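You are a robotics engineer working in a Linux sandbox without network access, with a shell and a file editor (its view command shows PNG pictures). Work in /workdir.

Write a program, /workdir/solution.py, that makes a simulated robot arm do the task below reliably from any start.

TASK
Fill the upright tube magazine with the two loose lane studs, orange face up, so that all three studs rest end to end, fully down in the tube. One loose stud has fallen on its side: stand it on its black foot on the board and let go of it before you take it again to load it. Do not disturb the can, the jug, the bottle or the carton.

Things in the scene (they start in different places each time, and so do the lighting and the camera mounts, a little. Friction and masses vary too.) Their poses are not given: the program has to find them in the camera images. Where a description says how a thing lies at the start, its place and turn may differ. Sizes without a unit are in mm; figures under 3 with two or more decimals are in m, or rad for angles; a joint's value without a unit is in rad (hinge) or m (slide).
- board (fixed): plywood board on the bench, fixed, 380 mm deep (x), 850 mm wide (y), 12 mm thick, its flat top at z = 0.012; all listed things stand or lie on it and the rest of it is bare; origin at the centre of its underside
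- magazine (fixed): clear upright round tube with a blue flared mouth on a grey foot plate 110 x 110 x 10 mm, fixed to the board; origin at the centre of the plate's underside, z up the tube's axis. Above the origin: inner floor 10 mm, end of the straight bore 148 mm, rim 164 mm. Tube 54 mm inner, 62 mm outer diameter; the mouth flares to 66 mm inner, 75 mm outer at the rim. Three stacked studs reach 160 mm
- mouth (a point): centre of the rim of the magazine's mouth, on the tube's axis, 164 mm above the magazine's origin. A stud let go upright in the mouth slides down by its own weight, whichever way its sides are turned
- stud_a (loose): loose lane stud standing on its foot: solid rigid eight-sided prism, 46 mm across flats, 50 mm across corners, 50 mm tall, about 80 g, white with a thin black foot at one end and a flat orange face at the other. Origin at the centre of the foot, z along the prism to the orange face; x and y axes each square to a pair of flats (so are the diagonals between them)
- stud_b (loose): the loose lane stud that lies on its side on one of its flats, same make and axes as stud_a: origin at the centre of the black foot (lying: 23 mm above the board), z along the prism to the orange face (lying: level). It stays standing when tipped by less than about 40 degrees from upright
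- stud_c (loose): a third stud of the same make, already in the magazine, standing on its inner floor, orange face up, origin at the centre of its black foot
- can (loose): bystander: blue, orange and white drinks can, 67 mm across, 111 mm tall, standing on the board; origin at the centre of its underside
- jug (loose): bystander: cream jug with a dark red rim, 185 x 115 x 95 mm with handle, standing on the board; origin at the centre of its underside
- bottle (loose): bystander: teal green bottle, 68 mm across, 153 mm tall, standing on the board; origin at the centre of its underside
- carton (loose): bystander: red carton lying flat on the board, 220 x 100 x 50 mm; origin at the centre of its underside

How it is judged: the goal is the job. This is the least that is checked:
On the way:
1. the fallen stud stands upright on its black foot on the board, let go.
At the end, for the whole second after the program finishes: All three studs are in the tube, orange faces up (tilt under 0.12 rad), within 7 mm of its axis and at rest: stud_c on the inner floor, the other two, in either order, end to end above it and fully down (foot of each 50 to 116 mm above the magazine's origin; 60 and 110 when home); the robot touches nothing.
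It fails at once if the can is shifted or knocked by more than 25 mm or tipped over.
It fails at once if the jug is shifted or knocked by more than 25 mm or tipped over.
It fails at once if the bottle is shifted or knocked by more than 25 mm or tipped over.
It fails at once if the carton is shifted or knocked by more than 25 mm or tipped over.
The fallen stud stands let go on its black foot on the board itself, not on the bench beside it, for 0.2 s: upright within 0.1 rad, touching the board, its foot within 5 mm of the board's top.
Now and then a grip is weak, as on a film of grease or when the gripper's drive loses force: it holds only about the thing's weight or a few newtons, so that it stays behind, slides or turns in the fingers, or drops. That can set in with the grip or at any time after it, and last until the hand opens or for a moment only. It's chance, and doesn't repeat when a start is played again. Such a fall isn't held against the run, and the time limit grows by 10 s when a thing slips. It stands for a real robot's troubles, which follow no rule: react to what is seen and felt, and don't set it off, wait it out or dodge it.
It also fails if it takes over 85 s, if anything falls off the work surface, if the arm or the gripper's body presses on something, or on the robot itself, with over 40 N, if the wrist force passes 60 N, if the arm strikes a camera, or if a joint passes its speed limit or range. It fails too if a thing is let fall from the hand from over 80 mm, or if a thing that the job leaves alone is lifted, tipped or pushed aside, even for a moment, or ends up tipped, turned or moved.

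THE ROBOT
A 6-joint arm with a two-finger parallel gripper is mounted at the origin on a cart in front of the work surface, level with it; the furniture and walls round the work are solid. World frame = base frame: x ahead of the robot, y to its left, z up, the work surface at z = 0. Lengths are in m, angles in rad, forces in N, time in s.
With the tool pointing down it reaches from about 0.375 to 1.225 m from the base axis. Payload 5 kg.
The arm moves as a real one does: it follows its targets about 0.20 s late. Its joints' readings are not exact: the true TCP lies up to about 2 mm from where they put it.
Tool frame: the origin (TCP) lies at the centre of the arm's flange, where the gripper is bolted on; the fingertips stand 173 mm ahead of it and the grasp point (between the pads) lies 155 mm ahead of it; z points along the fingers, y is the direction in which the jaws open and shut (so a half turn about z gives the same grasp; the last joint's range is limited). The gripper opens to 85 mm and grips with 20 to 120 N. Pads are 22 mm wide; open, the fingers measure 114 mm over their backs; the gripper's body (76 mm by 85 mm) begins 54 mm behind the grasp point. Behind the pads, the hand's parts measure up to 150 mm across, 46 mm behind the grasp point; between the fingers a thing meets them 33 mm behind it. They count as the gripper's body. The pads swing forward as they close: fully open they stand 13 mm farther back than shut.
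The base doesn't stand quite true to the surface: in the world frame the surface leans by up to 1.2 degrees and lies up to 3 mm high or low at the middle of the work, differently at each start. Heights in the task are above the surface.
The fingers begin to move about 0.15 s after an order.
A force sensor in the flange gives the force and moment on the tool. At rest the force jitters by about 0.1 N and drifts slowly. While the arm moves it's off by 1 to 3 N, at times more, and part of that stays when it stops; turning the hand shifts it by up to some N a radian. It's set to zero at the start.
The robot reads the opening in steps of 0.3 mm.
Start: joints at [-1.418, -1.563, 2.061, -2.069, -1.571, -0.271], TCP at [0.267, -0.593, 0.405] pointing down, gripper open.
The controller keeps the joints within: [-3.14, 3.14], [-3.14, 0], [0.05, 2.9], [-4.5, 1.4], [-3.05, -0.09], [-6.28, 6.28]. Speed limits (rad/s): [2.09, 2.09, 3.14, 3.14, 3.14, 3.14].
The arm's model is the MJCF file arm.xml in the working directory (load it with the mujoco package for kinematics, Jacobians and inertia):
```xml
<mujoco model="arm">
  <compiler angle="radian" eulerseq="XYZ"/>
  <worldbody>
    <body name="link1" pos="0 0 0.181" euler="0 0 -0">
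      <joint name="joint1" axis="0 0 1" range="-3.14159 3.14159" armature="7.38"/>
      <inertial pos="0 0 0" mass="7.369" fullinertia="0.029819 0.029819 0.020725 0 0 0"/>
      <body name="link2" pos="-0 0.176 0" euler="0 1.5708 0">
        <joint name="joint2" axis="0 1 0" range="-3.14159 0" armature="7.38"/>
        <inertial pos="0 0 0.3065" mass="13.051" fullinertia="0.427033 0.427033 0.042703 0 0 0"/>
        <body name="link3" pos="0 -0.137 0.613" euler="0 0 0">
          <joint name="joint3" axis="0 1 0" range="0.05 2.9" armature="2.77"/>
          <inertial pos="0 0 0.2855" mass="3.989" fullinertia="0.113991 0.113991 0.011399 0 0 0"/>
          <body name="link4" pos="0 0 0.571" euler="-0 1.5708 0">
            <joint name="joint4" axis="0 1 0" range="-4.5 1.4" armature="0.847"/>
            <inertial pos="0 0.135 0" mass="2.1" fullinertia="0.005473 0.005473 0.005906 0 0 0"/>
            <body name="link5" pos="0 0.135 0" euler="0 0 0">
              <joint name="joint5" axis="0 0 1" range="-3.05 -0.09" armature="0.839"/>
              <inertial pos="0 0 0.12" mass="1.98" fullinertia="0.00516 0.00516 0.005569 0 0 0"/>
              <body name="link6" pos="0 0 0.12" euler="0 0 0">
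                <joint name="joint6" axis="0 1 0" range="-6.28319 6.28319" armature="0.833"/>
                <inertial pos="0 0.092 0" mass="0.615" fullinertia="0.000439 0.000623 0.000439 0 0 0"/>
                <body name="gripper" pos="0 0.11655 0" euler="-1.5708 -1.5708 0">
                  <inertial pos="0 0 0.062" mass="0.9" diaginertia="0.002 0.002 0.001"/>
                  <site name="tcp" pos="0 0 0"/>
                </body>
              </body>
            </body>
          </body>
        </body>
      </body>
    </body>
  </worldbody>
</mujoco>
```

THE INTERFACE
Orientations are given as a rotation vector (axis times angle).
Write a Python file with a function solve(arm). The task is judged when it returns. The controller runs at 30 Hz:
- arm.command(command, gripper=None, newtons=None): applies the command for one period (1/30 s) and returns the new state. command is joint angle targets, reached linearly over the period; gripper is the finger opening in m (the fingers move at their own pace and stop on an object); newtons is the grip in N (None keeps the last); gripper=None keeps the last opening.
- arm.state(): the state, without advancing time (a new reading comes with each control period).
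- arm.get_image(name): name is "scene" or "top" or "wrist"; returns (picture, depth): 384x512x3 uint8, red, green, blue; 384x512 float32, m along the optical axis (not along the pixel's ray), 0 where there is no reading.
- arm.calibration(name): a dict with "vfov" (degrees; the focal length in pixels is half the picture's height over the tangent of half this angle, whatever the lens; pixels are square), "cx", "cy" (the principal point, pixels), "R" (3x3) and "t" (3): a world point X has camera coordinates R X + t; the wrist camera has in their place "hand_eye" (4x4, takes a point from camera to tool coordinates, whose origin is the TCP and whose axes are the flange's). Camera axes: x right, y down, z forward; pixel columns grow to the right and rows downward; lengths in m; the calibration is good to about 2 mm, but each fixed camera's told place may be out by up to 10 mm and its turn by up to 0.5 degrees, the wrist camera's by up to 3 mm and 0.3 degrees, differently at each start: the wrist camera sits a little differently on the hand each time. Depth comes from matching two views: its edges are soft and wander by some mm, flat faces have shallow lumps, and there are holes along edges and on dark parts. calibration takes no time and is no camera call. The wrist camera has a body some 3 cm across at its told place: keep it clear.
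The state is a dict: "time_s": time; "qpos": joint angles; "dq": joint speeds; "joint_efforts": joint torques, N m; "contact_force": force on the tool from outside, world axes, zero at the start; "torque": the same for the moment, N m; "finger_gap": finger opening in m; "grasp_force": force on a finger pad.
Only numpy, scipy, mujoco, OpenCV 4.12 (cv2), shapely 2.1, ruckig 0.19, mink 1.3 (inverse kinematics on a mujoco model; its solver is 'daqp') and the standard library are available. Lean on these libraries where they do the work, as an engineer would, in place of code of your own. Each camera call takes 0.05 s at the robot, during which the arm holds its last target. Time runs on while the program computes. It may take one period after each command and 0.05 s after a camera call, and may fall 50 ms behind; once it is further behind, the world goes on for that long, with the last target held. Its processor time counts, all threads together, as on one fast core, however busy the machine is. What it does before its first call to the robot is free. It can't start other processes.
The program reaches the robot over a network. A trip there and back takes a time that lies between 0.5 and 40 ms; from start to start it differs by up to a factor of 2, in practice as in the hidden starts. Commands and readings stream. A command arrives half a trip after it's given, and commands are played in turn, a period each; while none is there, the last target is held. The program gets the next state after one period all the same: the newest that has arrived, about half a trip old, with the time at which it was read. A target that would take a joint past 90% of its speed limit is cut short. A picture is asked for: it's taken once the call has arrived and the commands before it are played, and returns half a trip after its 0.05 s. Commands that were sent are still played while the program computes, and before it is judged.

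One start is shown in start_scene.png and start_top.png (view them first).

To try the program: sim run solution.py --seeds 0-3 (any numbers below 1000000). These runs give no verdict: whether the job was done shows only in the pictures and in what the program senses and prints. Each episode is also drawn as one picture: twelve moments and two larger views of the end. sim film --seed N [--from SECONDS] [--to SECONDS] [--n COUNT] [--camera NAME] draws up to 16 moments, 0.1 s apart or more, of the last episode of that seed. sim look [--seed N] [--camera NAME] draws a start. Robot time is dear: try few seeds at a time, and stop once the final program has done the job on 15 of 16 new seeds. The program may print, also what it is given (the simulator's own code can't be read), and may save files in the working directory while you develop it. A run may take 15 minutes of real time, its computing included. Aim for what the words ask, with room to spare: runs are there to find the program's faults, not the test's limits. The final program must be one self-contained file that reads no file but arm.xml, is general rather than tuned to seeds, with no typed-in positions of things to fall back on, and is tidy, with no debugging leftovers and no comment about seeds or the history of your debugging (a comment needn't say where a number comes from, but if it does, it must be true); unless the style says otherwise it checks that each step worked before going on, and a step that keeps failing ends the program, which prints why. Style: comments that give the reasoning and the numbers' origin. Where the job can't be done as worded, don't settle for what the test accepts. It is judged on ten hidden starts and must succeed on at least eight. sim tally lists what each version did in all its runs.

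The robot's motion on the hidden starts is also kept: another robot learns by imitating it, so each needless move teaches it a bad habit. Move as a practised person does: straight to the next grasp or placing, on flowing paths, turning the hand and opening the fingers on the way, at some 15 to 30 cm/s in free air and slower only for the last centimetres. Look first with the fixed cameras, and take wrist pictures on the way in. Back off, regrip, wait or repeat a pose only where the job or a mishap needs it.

View /workdir/start_scene.png

View /workdir/start_top.png

```bash
cd /workdir; ls -la; sim --help; sim run --help; sim look --help; sim film --help; nproc; python -c "import matplotlib; print(1)"
```

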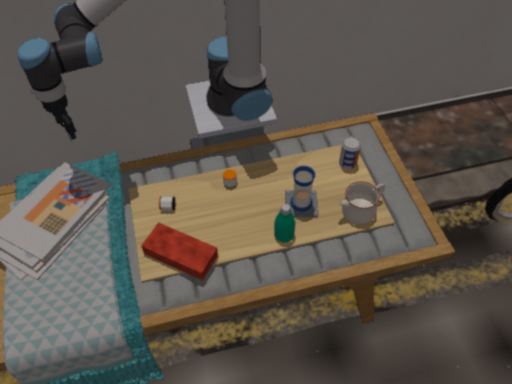

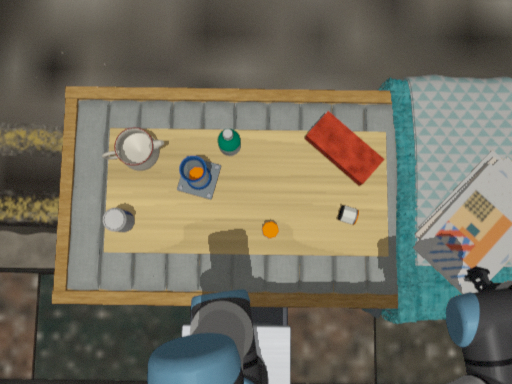

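```text
total 532
drwxr-xr-x  3 agent agent   4096 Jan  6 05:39 .
drwxr-xr-x 23 root  root    4096 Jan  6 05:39 ..
-rw-r--r--  1 agent agent   1911 Jan  1  1970 arm.xml
drwxr-xr-x  2 agent agent   4096 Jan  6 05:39 pics
-rw-r--r--  1 agent agent 232824 Jan  1  1970 start_scene.png
-rw-r--r--  1 agent agent 294008 Jan  1  1970 start_top.png
usage: sim [-h] {run,look,film,tally} ...

positional arguments:
  {run,look,film,tally}

options:
  -h, --help            show this help message and exit
usage: sim run [-h] [--seeds SEEDS] [--film] program

positional arguments:
  program

options:
  -h, --help     show this help message and exit
  --seeds SEEDS
  --film
usage: sim look [-h] [--seed SEED] [--camera CAMERA]

options:
  -h, --help       show this help message and exit
  --seed SEED
  --camera CAMERA
usage: sim film [-h] [--seed SEED] [--from START] [--to STOP] [--n N]
                [--camera CAMERA]

options:
  -h, --help       show this help message and exit
  --seed SEED
  --from START
  --to STOP
  --n N
  --camera CAMERA
4
Traceback (most recent call last):
  File "<string>", line 1, in <module>
    import matplotlib; print(1)
    ^^^^^^^^^^^^^^^^^
ModuleNotFoundError: No module named 'matplotlib'
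```

```bash
cd /workdir; mkdir -p data; cat > grab.py <<'E'
import numpy as np, pickle, time, os
def solve(arm):
    d={'state':arm.state()}
    for n in ('scene','top','wrist'):
        d[n]=arm.get_image(n); d['c'+n]=arm.calibration(n)
    d['top2']=arm.get_image('top')
    k=abs(int(d['ctop']['t'][0]*1e7))
    pickle.dump(d,open(f'/workdir/data/s_{k}.pkl','wb'))
    print(k, d['state'], d['ctop'], d['cscene'], d['cwrist'])
E
time sim run grab.py --seeds 0-7; ls data pics; sim tally
```

```text
seed 0: ran (1.61 s)
  peaks (forces smoothed over 0.04 s; joint_speed as a share of its limit): {'wrist_N': 0.04, 'joint_speed': 0.0}
  printed:
    8174 {'time_s': 0.0, 'qpos': array([-1.41801616, -1.56330875,  2.06123063, -2.06879372, -1.57080023,
           -0.27104195]), 'dq': array([ 1.26898364e-03, -8.75970016e-04, -1.72451024e-03, -2.37303384e-03,
           -1.66314400e-03,  2.25877552e-05]), 'joint_efforts': array([-4.00267579e-01, -4.12639665e+01, -4.16676025e+01, -4.15797878e+00,
           -8.91579100e-03,  8.69390845e-03]), 'contact_force': array([0., 0., 0.]), 'torque': array([-4.44335531e-05, -6.25194288e-04,  3.78186527e-04]), 'grasp_force': 0.0, 'finger_gap': 0.08552599999999999} {'vfov': 44.18631415649228, 'cx': 249.53595576441492, 'cy': 189.07544420878477, 'R': array([[-2.06442216e-04, -9.99955854e-01, -9.39396443e-03],
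           [-9.91212778e-01,  1.44722396e-03, -1.32269173e-01],
           [ 1.32276929e-01,  9.28411164e-03, -9.91169319e-01]]), 't': array([8.17456647e-04, 5.75460463e-01, 1.36766430e+00])} {'vfov': 40.77097166198884, 'cx': 254.37235209151984, 'cy': 184.5297698632635, 'R': array([[ 2.66002082e-01,  9.63972322e-01, -5.04020411e-04],
           [ 7.47725837e-01, -2.06660167e-01, -6.31029039e-01],
           [-6.08398689e-01,  1.67478169e-01, -7.75759047e-01]]), 't': array([-0.11951889, -0.3127049 ,  2.12461366])} {'vfov': 70.36359211740933, 'cx': 256.42902040476685, 'cy': 186.4222471476933, 'hand_eye': array([[ 2.87567824e-04, -9.56000478e-01, -2.93364966e-01,
             7.50701537e-02],
           [ 9.99999713e-01,  4.80456454e-04, -5.85444338e-04,
             7.61917182e-03],
           [ 7.00634158e-04, -2.93364713e-01,  9.56000342e-01,
             3.16544451e-02],
           [ 0.00000000e+00,  0.00000000e+00,  0.00000000e+00,
             1.00000000e+00]])}
seed 1: ran (1.61 s)
  peaks (forces smoothed over 0.04 s; joint_speed as a share of its limit): {'wrist_N': 0.03, 'joint_speed': 0.0}
  printed:
    14485 {'time_s': 0.0, 'qpos': array([-1.41799658, -1.56329084,  2.06120347, -2.0688134 , -1.57079461,
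           -0.27099028]), 'dq': array([-0.00056724,  0.00049172, -0.00280369,  0.00021037,  0.0023497 ,
            0.00242504]), 'joint_efforts': array([ 6.84035872e-01, -4.20038942e+01, -4.14409332e+01, -4.13519068e+00,
            5.20246372e-02,  2.04942240e-02]), 'contact_force': array([0., 0., 0.]), 'torque': array([0.00724636, 0.00483063, 0.00273051]), 'grasp_force': 0.0, 'finger_gap': 0.08552599999999999} {'vfov': 44.18631415649228, 'cx': 249.53595576441492, 'cy': 189.07544420878477, 'R': array([[-0.0190173 , -0.99981348,  0.00336995],
           [-0.99557079,  0.01862599, -0.09215142],
           [ 0.09207146, -0.0051075 , -0.9957393 ]]), 't': array([-0.00144855,  0.53684992,  1.38004698])} {'vfov': 40.77097166198884, 'cx': 254.37235209151984, 'cy': 184.5297698632635, 'R': array([[ 0.25535423,  0.96684674, -0.00126324],
           [ 0.75538064, -0.20031902, -0.62391696],
           [-0.60348514,  0.15836561, -0.78148962]]), 't': array([-0.14757927, -0.36756472,  2.12791566])} {'vfov': 70.36359211740933, 'cx': 256.42902040476685, 'cy': 186.4222471476933, 'hand_eye': array([[ 2.87567824e-04, -9.56000478e-01, -2.93364966e-01,
             7.50704335e-02],
           [ 9.99999713e-01,  4.80456454e-04, -5.85444338e-04,
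             7.61663726e-03],
           [ 7.00634158e-04, -2.93364713e-01,  9.56000342e-01,
             3.16540189e-02],
           [ 0.00000000e+00,  0.00000000e+00,  0.00000000e+00,
             1.00000000e+00]])}
seed 2: ran (1.6 s)
  peaks (forces smoothed over 0.04 s; joint_speed as a share of its limit): {'wrist_N': 0.03, 'joint_speed': 0.0}
  printed:
    68866 {'time_s': 0.0, 'qpos': array([-1.41797026, -1.56329017,  2.06121602, -2.06879572, -1.57081595,
           -0.27097474]), 'dq': array([-0.00051655, -0.00128532,  0.00168822,  0.00098584,  0.00203437,
           -0.00219075]), 'joint_efforts': array([-6.44662239e-01, -4.11511127e+01, -4.17172995e+01, -4.16294689e+00,
           -1.53438149e-02, -1.56928935e-02]), 'contact_force': array([0., 0., 0.]), 'torque': array([-0.00011124,  0.00105274,  0.00079386]), 'grasp_force': 0.0, 'finger_gap': 0.08552599999999999} {'vfov': 44.18631415649228, 'cx': 249.53595576441492, 'cy': 189.07544420878477, 'R': array([[-0.02980666, -0.99932139, -0.02164092],
           [-0.99048434,  0.03243947, -0.13374773],
           [ 0.13435899,  0.01744842, -0.99077909]]), 't': array([0.00688664, 0.56049513, 1.39088304])} {'vfov': 40.77097166198884, 'cx': 254.37235209151984, 'cy': 184.5297698632635, 'R': array([[ 0.2383214 ,  0.97083322,  0.02618729],
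           [ 0.7704404 , -0.17257449, -0.61370973],
           [-0.59129054,  0.16643591, -0.78909733]]), 't': array([-0.10929488, -0.35135361,  2.11384471])} {'vfov': 70.36359211740933, 'cx': 256.42902040476685, 'cy': 186.4222471476933, 'hand_eye': array([[ 2.87567824e-04, -9.56000478e-01, -2.93364966e-01,
             7.50688177e-02],
           [ 9.99999713e-01,  4.80456454e-04, -5.85444338e-04,
             7.61270726e-03],
           [ 7.00634158e-04, -2.93364713e-01,  9.56000342e-01,
             3.16539151e-02],
           [ 0.00000000e+00,  0.00000000e+00,  0.00000000e+00,
             1.00000000e+00]])}
seed 3: ran (1.62 s)
  peaks (forces smoothed over 0.04 s; joint_speed as a share of its limit): {'wrist_N': 0.03, 'joint_speed': 0.0}
  printed:
    82387 {'time_s': 0.0, 'qpos': array([-1.41798909, -1.56329372,  2.06119662, -2.06879797, -1.57076819,
           -0.27100064]), 'dq': array([-0.00148696,  0.00149243, -0.00040725,  0.00220572, -0.00139234,
           -0.00170917]), 'joint_efforts': array([-9.38613424e-01, -4.19643175e+01, -4.14824859e+01, -4.11636073e+00,
           -3.56863715e-02, -3.12432398e-03]), 'contact_force': array([0., 0., 0.]), 'torque': array([-0.00570465,  0.00089351,  0.0043488 ]), 'grasp_force': 0.0, 'finger_gap': 0.08552599999999999} {'vfov': 44.18631415649228, 'cx': 249.53595576441492, 'cy': 189.07544420878477, 'R': array([[-0.01218755, -0.99989521, -0.00781253],
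           [-0.99069474,  0.01313386, -0.13546749],
           [ 0.13555591,  0.00608882, -0.99075099]]), 't': array([-0.00823872,  0.55209246,  1.38074829])} {'vfov': 40.77097166198884, 'cx': 254.37235209151984, 'cy': 184.5297698632635, 'R': array([[ 0.23898213,  0.97078432,  0.02157181],
           [ 0.77706161, -0.17787625, -0.60376759],
           [-0.58229099,  0.16105229, -0.79686847]]), 't': array([-0.12454312, -0.35015781,  2.1150969 ])} {'vfov': 70.36359211740933, 'cx': 256.42902040476685, 'cy': 186.4222471476933, 'hand_eye': array([[ 2.87567824e-04, -9.56000478e-01, -2.93364966e-01,
             7.50703716e-02],
           [ 9.99999713e-01,  4.80456454e-04, -5.85444338e-04,
             7.61725589e-03],
           [ 7.00634158e-04, -2.93364713e-01,  9.56000342e-01,
             3.16541219e-02],
           [ 0.00000000e+00,  0.00000000e+00,  0.00000000e+00,
             1.00000000e+00]])}
seed 4: ran (1.63 s)
  peaks (forces smoothed over 0.04 s; joint_speed as a share of its limit): {'wrist_N': 0.04, 'joint_speed': 0.0}
  printed:
    3272 {'time_s': 0.0, 'qpos': array([-1.41799197, -1.56329005,  2.0612105 , -2.06878202, -1.57079062,
           -0.27100193]), 'dq': array([-3.68559517e-04,  9.17582451e-04, -3.41824040e-04, -1.69150814e-03,
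           -2.72995754e-05,  3.20595048e-04]), 'joint_efforts': array([ 5.99232776e-01, -4.22757005e+01, -4.13902194e+01, -4.12395954e+00,
            1.48000784e-03, -1.20413722e-02]), 'contact_force': array([0., 0., 0.]), 'torque': array([ 0.00101196, -0.0018927 ,  0.00885693]), 'grasp_force': 0.0, 'finger_gap': 0.08552599999999999} {'vfov': 44.18631415649228, 'cx': 249.53595576441492, 'cy': 189.07544420878477, 'R': array([[-0.03527798, -0.99934625,  0.00790821],
           [-0.99178825,  0.03403562, -0.12327869],
           [ 0.12292894, -0.0121923 , -0.99234058]]), 't': array([-3.27290821e-04,  5.75454015e-01,  1.36031495e+00])} {'vfov': 40.77097166198884, 'cx': 254.37235209151984, 'cy': 184.5297698632635, 'R': array([[ 0.22748632,  0.97377187, -0.00427945],
           [ 0.76450138, -0.18131645, -0.61859679],
           [-0.60314809,  0.13745066, -0.78569695]]), 't': array([-0.10252497, -0.3516202 ,  2.14515746])} {'vfov': 70.36359211740933, 'cx': 256.42902040476685, 'cy': 186.4222471476933, 'hand_eye': array([[ 2.87567824e-04, -9.56000478e-01, -2.93364966e-01,
             7.50707696e-02],
           [ 9.99999713e-01,  4.80456454e-04, -5.85444338e-04,
             7.61686803e-03],
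           [ 7.00634158e-04, -2.93364713e-01,  9.56000342e-01,
             3.16539568e-02],
           [ 0.00000000e+00,  0.00000000e+00,  0.00000000e+00,
             1.00000000e+00]])}
seed 5: ran (1.64 s)
  peaks (forces smoothed over 0.04 s; joint_speed as a share of its limit): {'wrist_N': 0.02, 'joint_speed': 0.0}
  printed:
    27462 {'time_s': 0.0, 'qpos': array([-1.41798786, -1.5633108 ,  2.06120551, -2.06882786, -1.57078679,
           -0.27102655]), 'dq': array([ 8.62919266e-04,  2.95401551e-03, -1.59060127e-03, -2.43955585e-03,
            5.49924172e-04, -6.28277035e-05]), 'joint_efforts': array([-6.34954586e-01, -4.09180937e+01, -4.18293277e+01, -4.15204226e+00,
           -3.40376522e-02,  1.02588725e-02]), 'contact_force': array([0., 0., 0.]), 'torque': array([-0.00852383, -0.00299792, -0.0007272 ]), 'grasp_force': 0.0, 'finger_gap': 0.08552599999999999} {'vfov': 44.18631415649228, 'cx': 249.53595576441492, 'cy': 189.07544420878477, 'R': array([[-0.02244487, -0.99962348, -0.01578345],
           [-0.98979114,  0.02444116, -0.14041417],
           [ 0.14074707,  0.01247074, -0.98996704]]), 't': array([-0.00274625,  0.56325628,  1.38115277])} {'vfov': 40.77097166198884, 'cx': 254.37235209151984, 'cy': 184.5297698632635, 'R': array([[ 0.2559762 ,  0.96667466,  0.00403437],
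           [ 0.75818658, -0.19817588, -0.62119194],
           [-0.599691  ,  0.16206916, -0.78364807]]), 't': array([-0.13264511, -0.3463892 ,  2.11855724])} {'vfov': 70.36359211740933, 'cx': 256.42902040476685, 'cy': 186.4222471476933, 'hand_eye': array([[ 2.87567824e-04, -9.56000478e-01, -2.93364966e-01,
             7.50687400e-02],
           [ 9.99999713e-01,  4.80456454e-04, -5.85444338e-04,
             7.61430438e-03],
           [ 7.00634158e-04, -2.93364713e-01,  9.56000342e-01,
             3.16541642e-02],
           [ 0.00000000e+00,  0.00000000e+00,  0.00000000e+00,
             1.00000000e+00]])}
seed 6: ran (1.66 s)
  peaks (forces smoothed over 0.04 s; joint_speed as a share of its limit): {'wrist_N': 0.03, 'joint_speed': 0.0}
  printed:
    364614 {'time_s': 0.0, 'qpos': array([-1.41801801, -1.56331397,  2.06120474, -2.06880631, -1.57082243,
           -0.27097798]), 'dq': array([-0.00127446,  0.00234431,  0.00051911, -0.00136202, -0.00077633,
            0.00046051]), 'joint_efforts': array([ 4.06033092e-01, -4.17333801e+01, -4.15488607e+01, -4.11824381e+00,
            4.48567118e-02,  9.85720647e-03]), 'contact_force': array([0., 0., 0.]), 'torque': array([ 0.00105428, -0.00570428,  0.00393331]), 'grasp_force': 0.0, 'finger_gap': 0.08552599999999999} {'vfov': 44.18631415649228, 'cx': 249.53595576441492, 'cy': 189.07544420878477, 'R': array([[ 0.02529195, -0.99967415, -0.00345169],
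           [-0.99325546, -0.02473843, -0.11327663],
           [ 0.11315433,  0.00629339, -0.99355749]]), 't': array([-0.03646148,  0.55074707,  1.4025968 ])} {'vfov': 40.77097166198884, 'cx': 254.37235209151984, 'cy': 184.5297698632635, 'R': array([[ 0.25094466,  0.96793085, -0.01168953],
           [ 0.75386026, -0.20299166, -0.62489127],
           [-0.60722442,  0.14800085, -0.78062427]]), 't': array([-0.12923509, -0.34320728,  2.15106757])} {'vfov': 70.36359211740933, 'cx': 256.42902040476685, 'cy': 186.4222471476933, 'hand_eye': array([[ 2.87567824e-04, -9.56000478e-01, -2.93364966e-01,
             7.50706656e-02],
           [ 9.99999713e-01,  4.80456454e-04, -5.85444338e-04,
             7.61697667e-03],
           [ 7.00634158e-04, -2.93364713e-01,  9.56000342e-01,
             3.16540009e-02],
           [ 0.00000000e+00,  0.00000000e+00,  0.00000000e+00,
             1.00000000e+00]])}
seed 7: ran (1.65 s)
  peaks (forces smoothed over 0.04 s; joint_speed as a share of its limit): {'wrist_N': 0.02, 'joint_speed': 0.0}
  printed:
    300521 {'time_s': 0.0, 'qpos': array([-1.41801087, -1.56328935,  2.06120046, -2.06883533, -1.57079055,
           -0.27102012]), 'dq': array([-8.23501809e-04, -1.22632112e-05,  8.71299990e-04, -4.38310407e-04,
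            3.35996588e-03, -1.85806261e-03]), 'joint_efforts': array([-9.53468344e-01, -4.10369425e+01, -4.17664187e+01, -4.11585955e+00,
           -4.45834854e-02, -3.05167084e-02]), 'contact_force': array([0., 0., 0.]), 'torque': array([ 0.00672206, -0.00234303, -0.00620651]), 'grasp_force': 0.0, 'finger_gap': 0.08552599999999999} {'vfov': 44.18631415649228, 'cx': 249.53595576441492, 'cy': 189.07544420878477, 'R': array([[-0.01410808, -0.99985786,  0.00923112],
           [-0.991622  ,  0.01280516, -0.12853726],
           [ 0.12840079, -0.0109672 , -0.99166172]]), 't': array([-0.03005219,  0.55038914,  1.35911946])} {'vfov': 40.77097166198884, 'cx': 254.37235209151984, 'cy': 184.5297698632635, 'R': array([[ 0.26047635,  0.96540782,  0.01182404],
           [ 0.7638313 , -0.1985676 , -0.61411127],
           [-0.59051995,  0.16899304, -0.78913088]]), 't': array([-0.12331088, -0.33628017,  2.10010926])} {'vfov': 70.36359211740933, 'cx': 256.42902040476685, 'cy': 186.4222471476933, 'hand_eye': array([[ 2.87567824e-04, -9.56000478e-01, -2.93364966e-01,
             7.50721318e-02],
           [ 9.99999713e-01,  4.80456454e-04, -5.85444338e-04,
             7.61523554e-03],
           [ 7.00634158e-04, -2.93364713e-01,  9.56000342e-01,
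             3.16533459e-02],
           [ 0.00000000e+00,  0.00000000e+00,  0.00000000e+00,
             1.00000000e+00]])}
8 run
data:
s_14485.pkl
s_27462.pkl
s_300521.pkl
s_3272.pkl
s_364614.pkl
s_68866.pkl
s_8174.pkl
s_82387.pkl

pics:
version 1, grab.py: 8 runs, on seeds 0-7; peak wrist force 0 N, highest fall 0 mm, largest shift of a thing to be left alone 0 mm
The program as it stands hasn't run.

real	0m19.206s
user	0m0.039s
sys	0m0.015s
```

```bash
cd /workdir/data; i=0; for k in 8174 14485 68866 82387 3272 27462 364614 300521; do mv s_$k.pkl s$i.pkl; i=$((i+1)); done; cd ..; cat > v.py <<'E'
import pickle,cv2,numpy as np
T=[]
for i in range(8):
    d=pickle.load(open(f'data/s{i}.pkl','rb'))
    T.append(cv2.resize(d['top'][0][90:290,70:430,::-1],None,fx=2.2,fy=2.2,interpolation=cv2.INTER_CUBIC))
cv2.imwrite('pics/tops.png',np.vstack([np.hstack(T[i:i+2]) for i in range(0,8,2)]))
def cloud(dep,c):
    f=192/np.tan(np.radians(c['vfov'])/2);v,u=np.mgrid[:384,:512]
    P=np.stack([(u-c['cx'])/f*dep,(v-c['cy'])/f*dep,dep],-1)
    return (P-c['t'])@c['R']
d=pickle.load(open('data/s0.pkl','rb'));o=[]
for n in('top','scene'):
    X=cloud(d[n][1],d['c'+n]); print(-d['c'+n]['R'].T@d['c'+n]['t'])
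    h=cv2.applyColorMap(np.clip((X[...,2]+.02)/.2*255,0,255).astype('u1'),cv2.COLORMAP_TURBO);h[d[n][1]==0]=0
    o.append(np.hstack([cv2.resize(a[90:300,70:430],None,fx=2.5,fy=2.5,interpolation=cv2.INTER_NEAREST) for a in (d[n][0][...,::-1],h)]))
    if n=='top': print(X[130,110],X[252,385],X[229,270],X[214,348],X[172,196],X[190:200,250:300,2].std(),X[200,470])
cv2.imwrite('pics/dep.png',np.vstack(o))
E
python v.py
```

View /workdir/pics/tops.png

View /workdir/pics/dep.png

```text
[ 0.3894935  -0.01271295  1.43171025]
[0.76596829 0.4342495  0.00321649] [ 0.38999148 -0.40202592  0.00965174] [ 0.45833774 -0.06066898  0.01136206] [ 0.50252318 -0.29358187  0.01874931] [0.6300507  0.16247827 0.02152558] 0.08938944529713648 [ 0.53891192 -0.63719567  0.06641427]
[ 1.55822197 -0.30523715  1.45080216]
```

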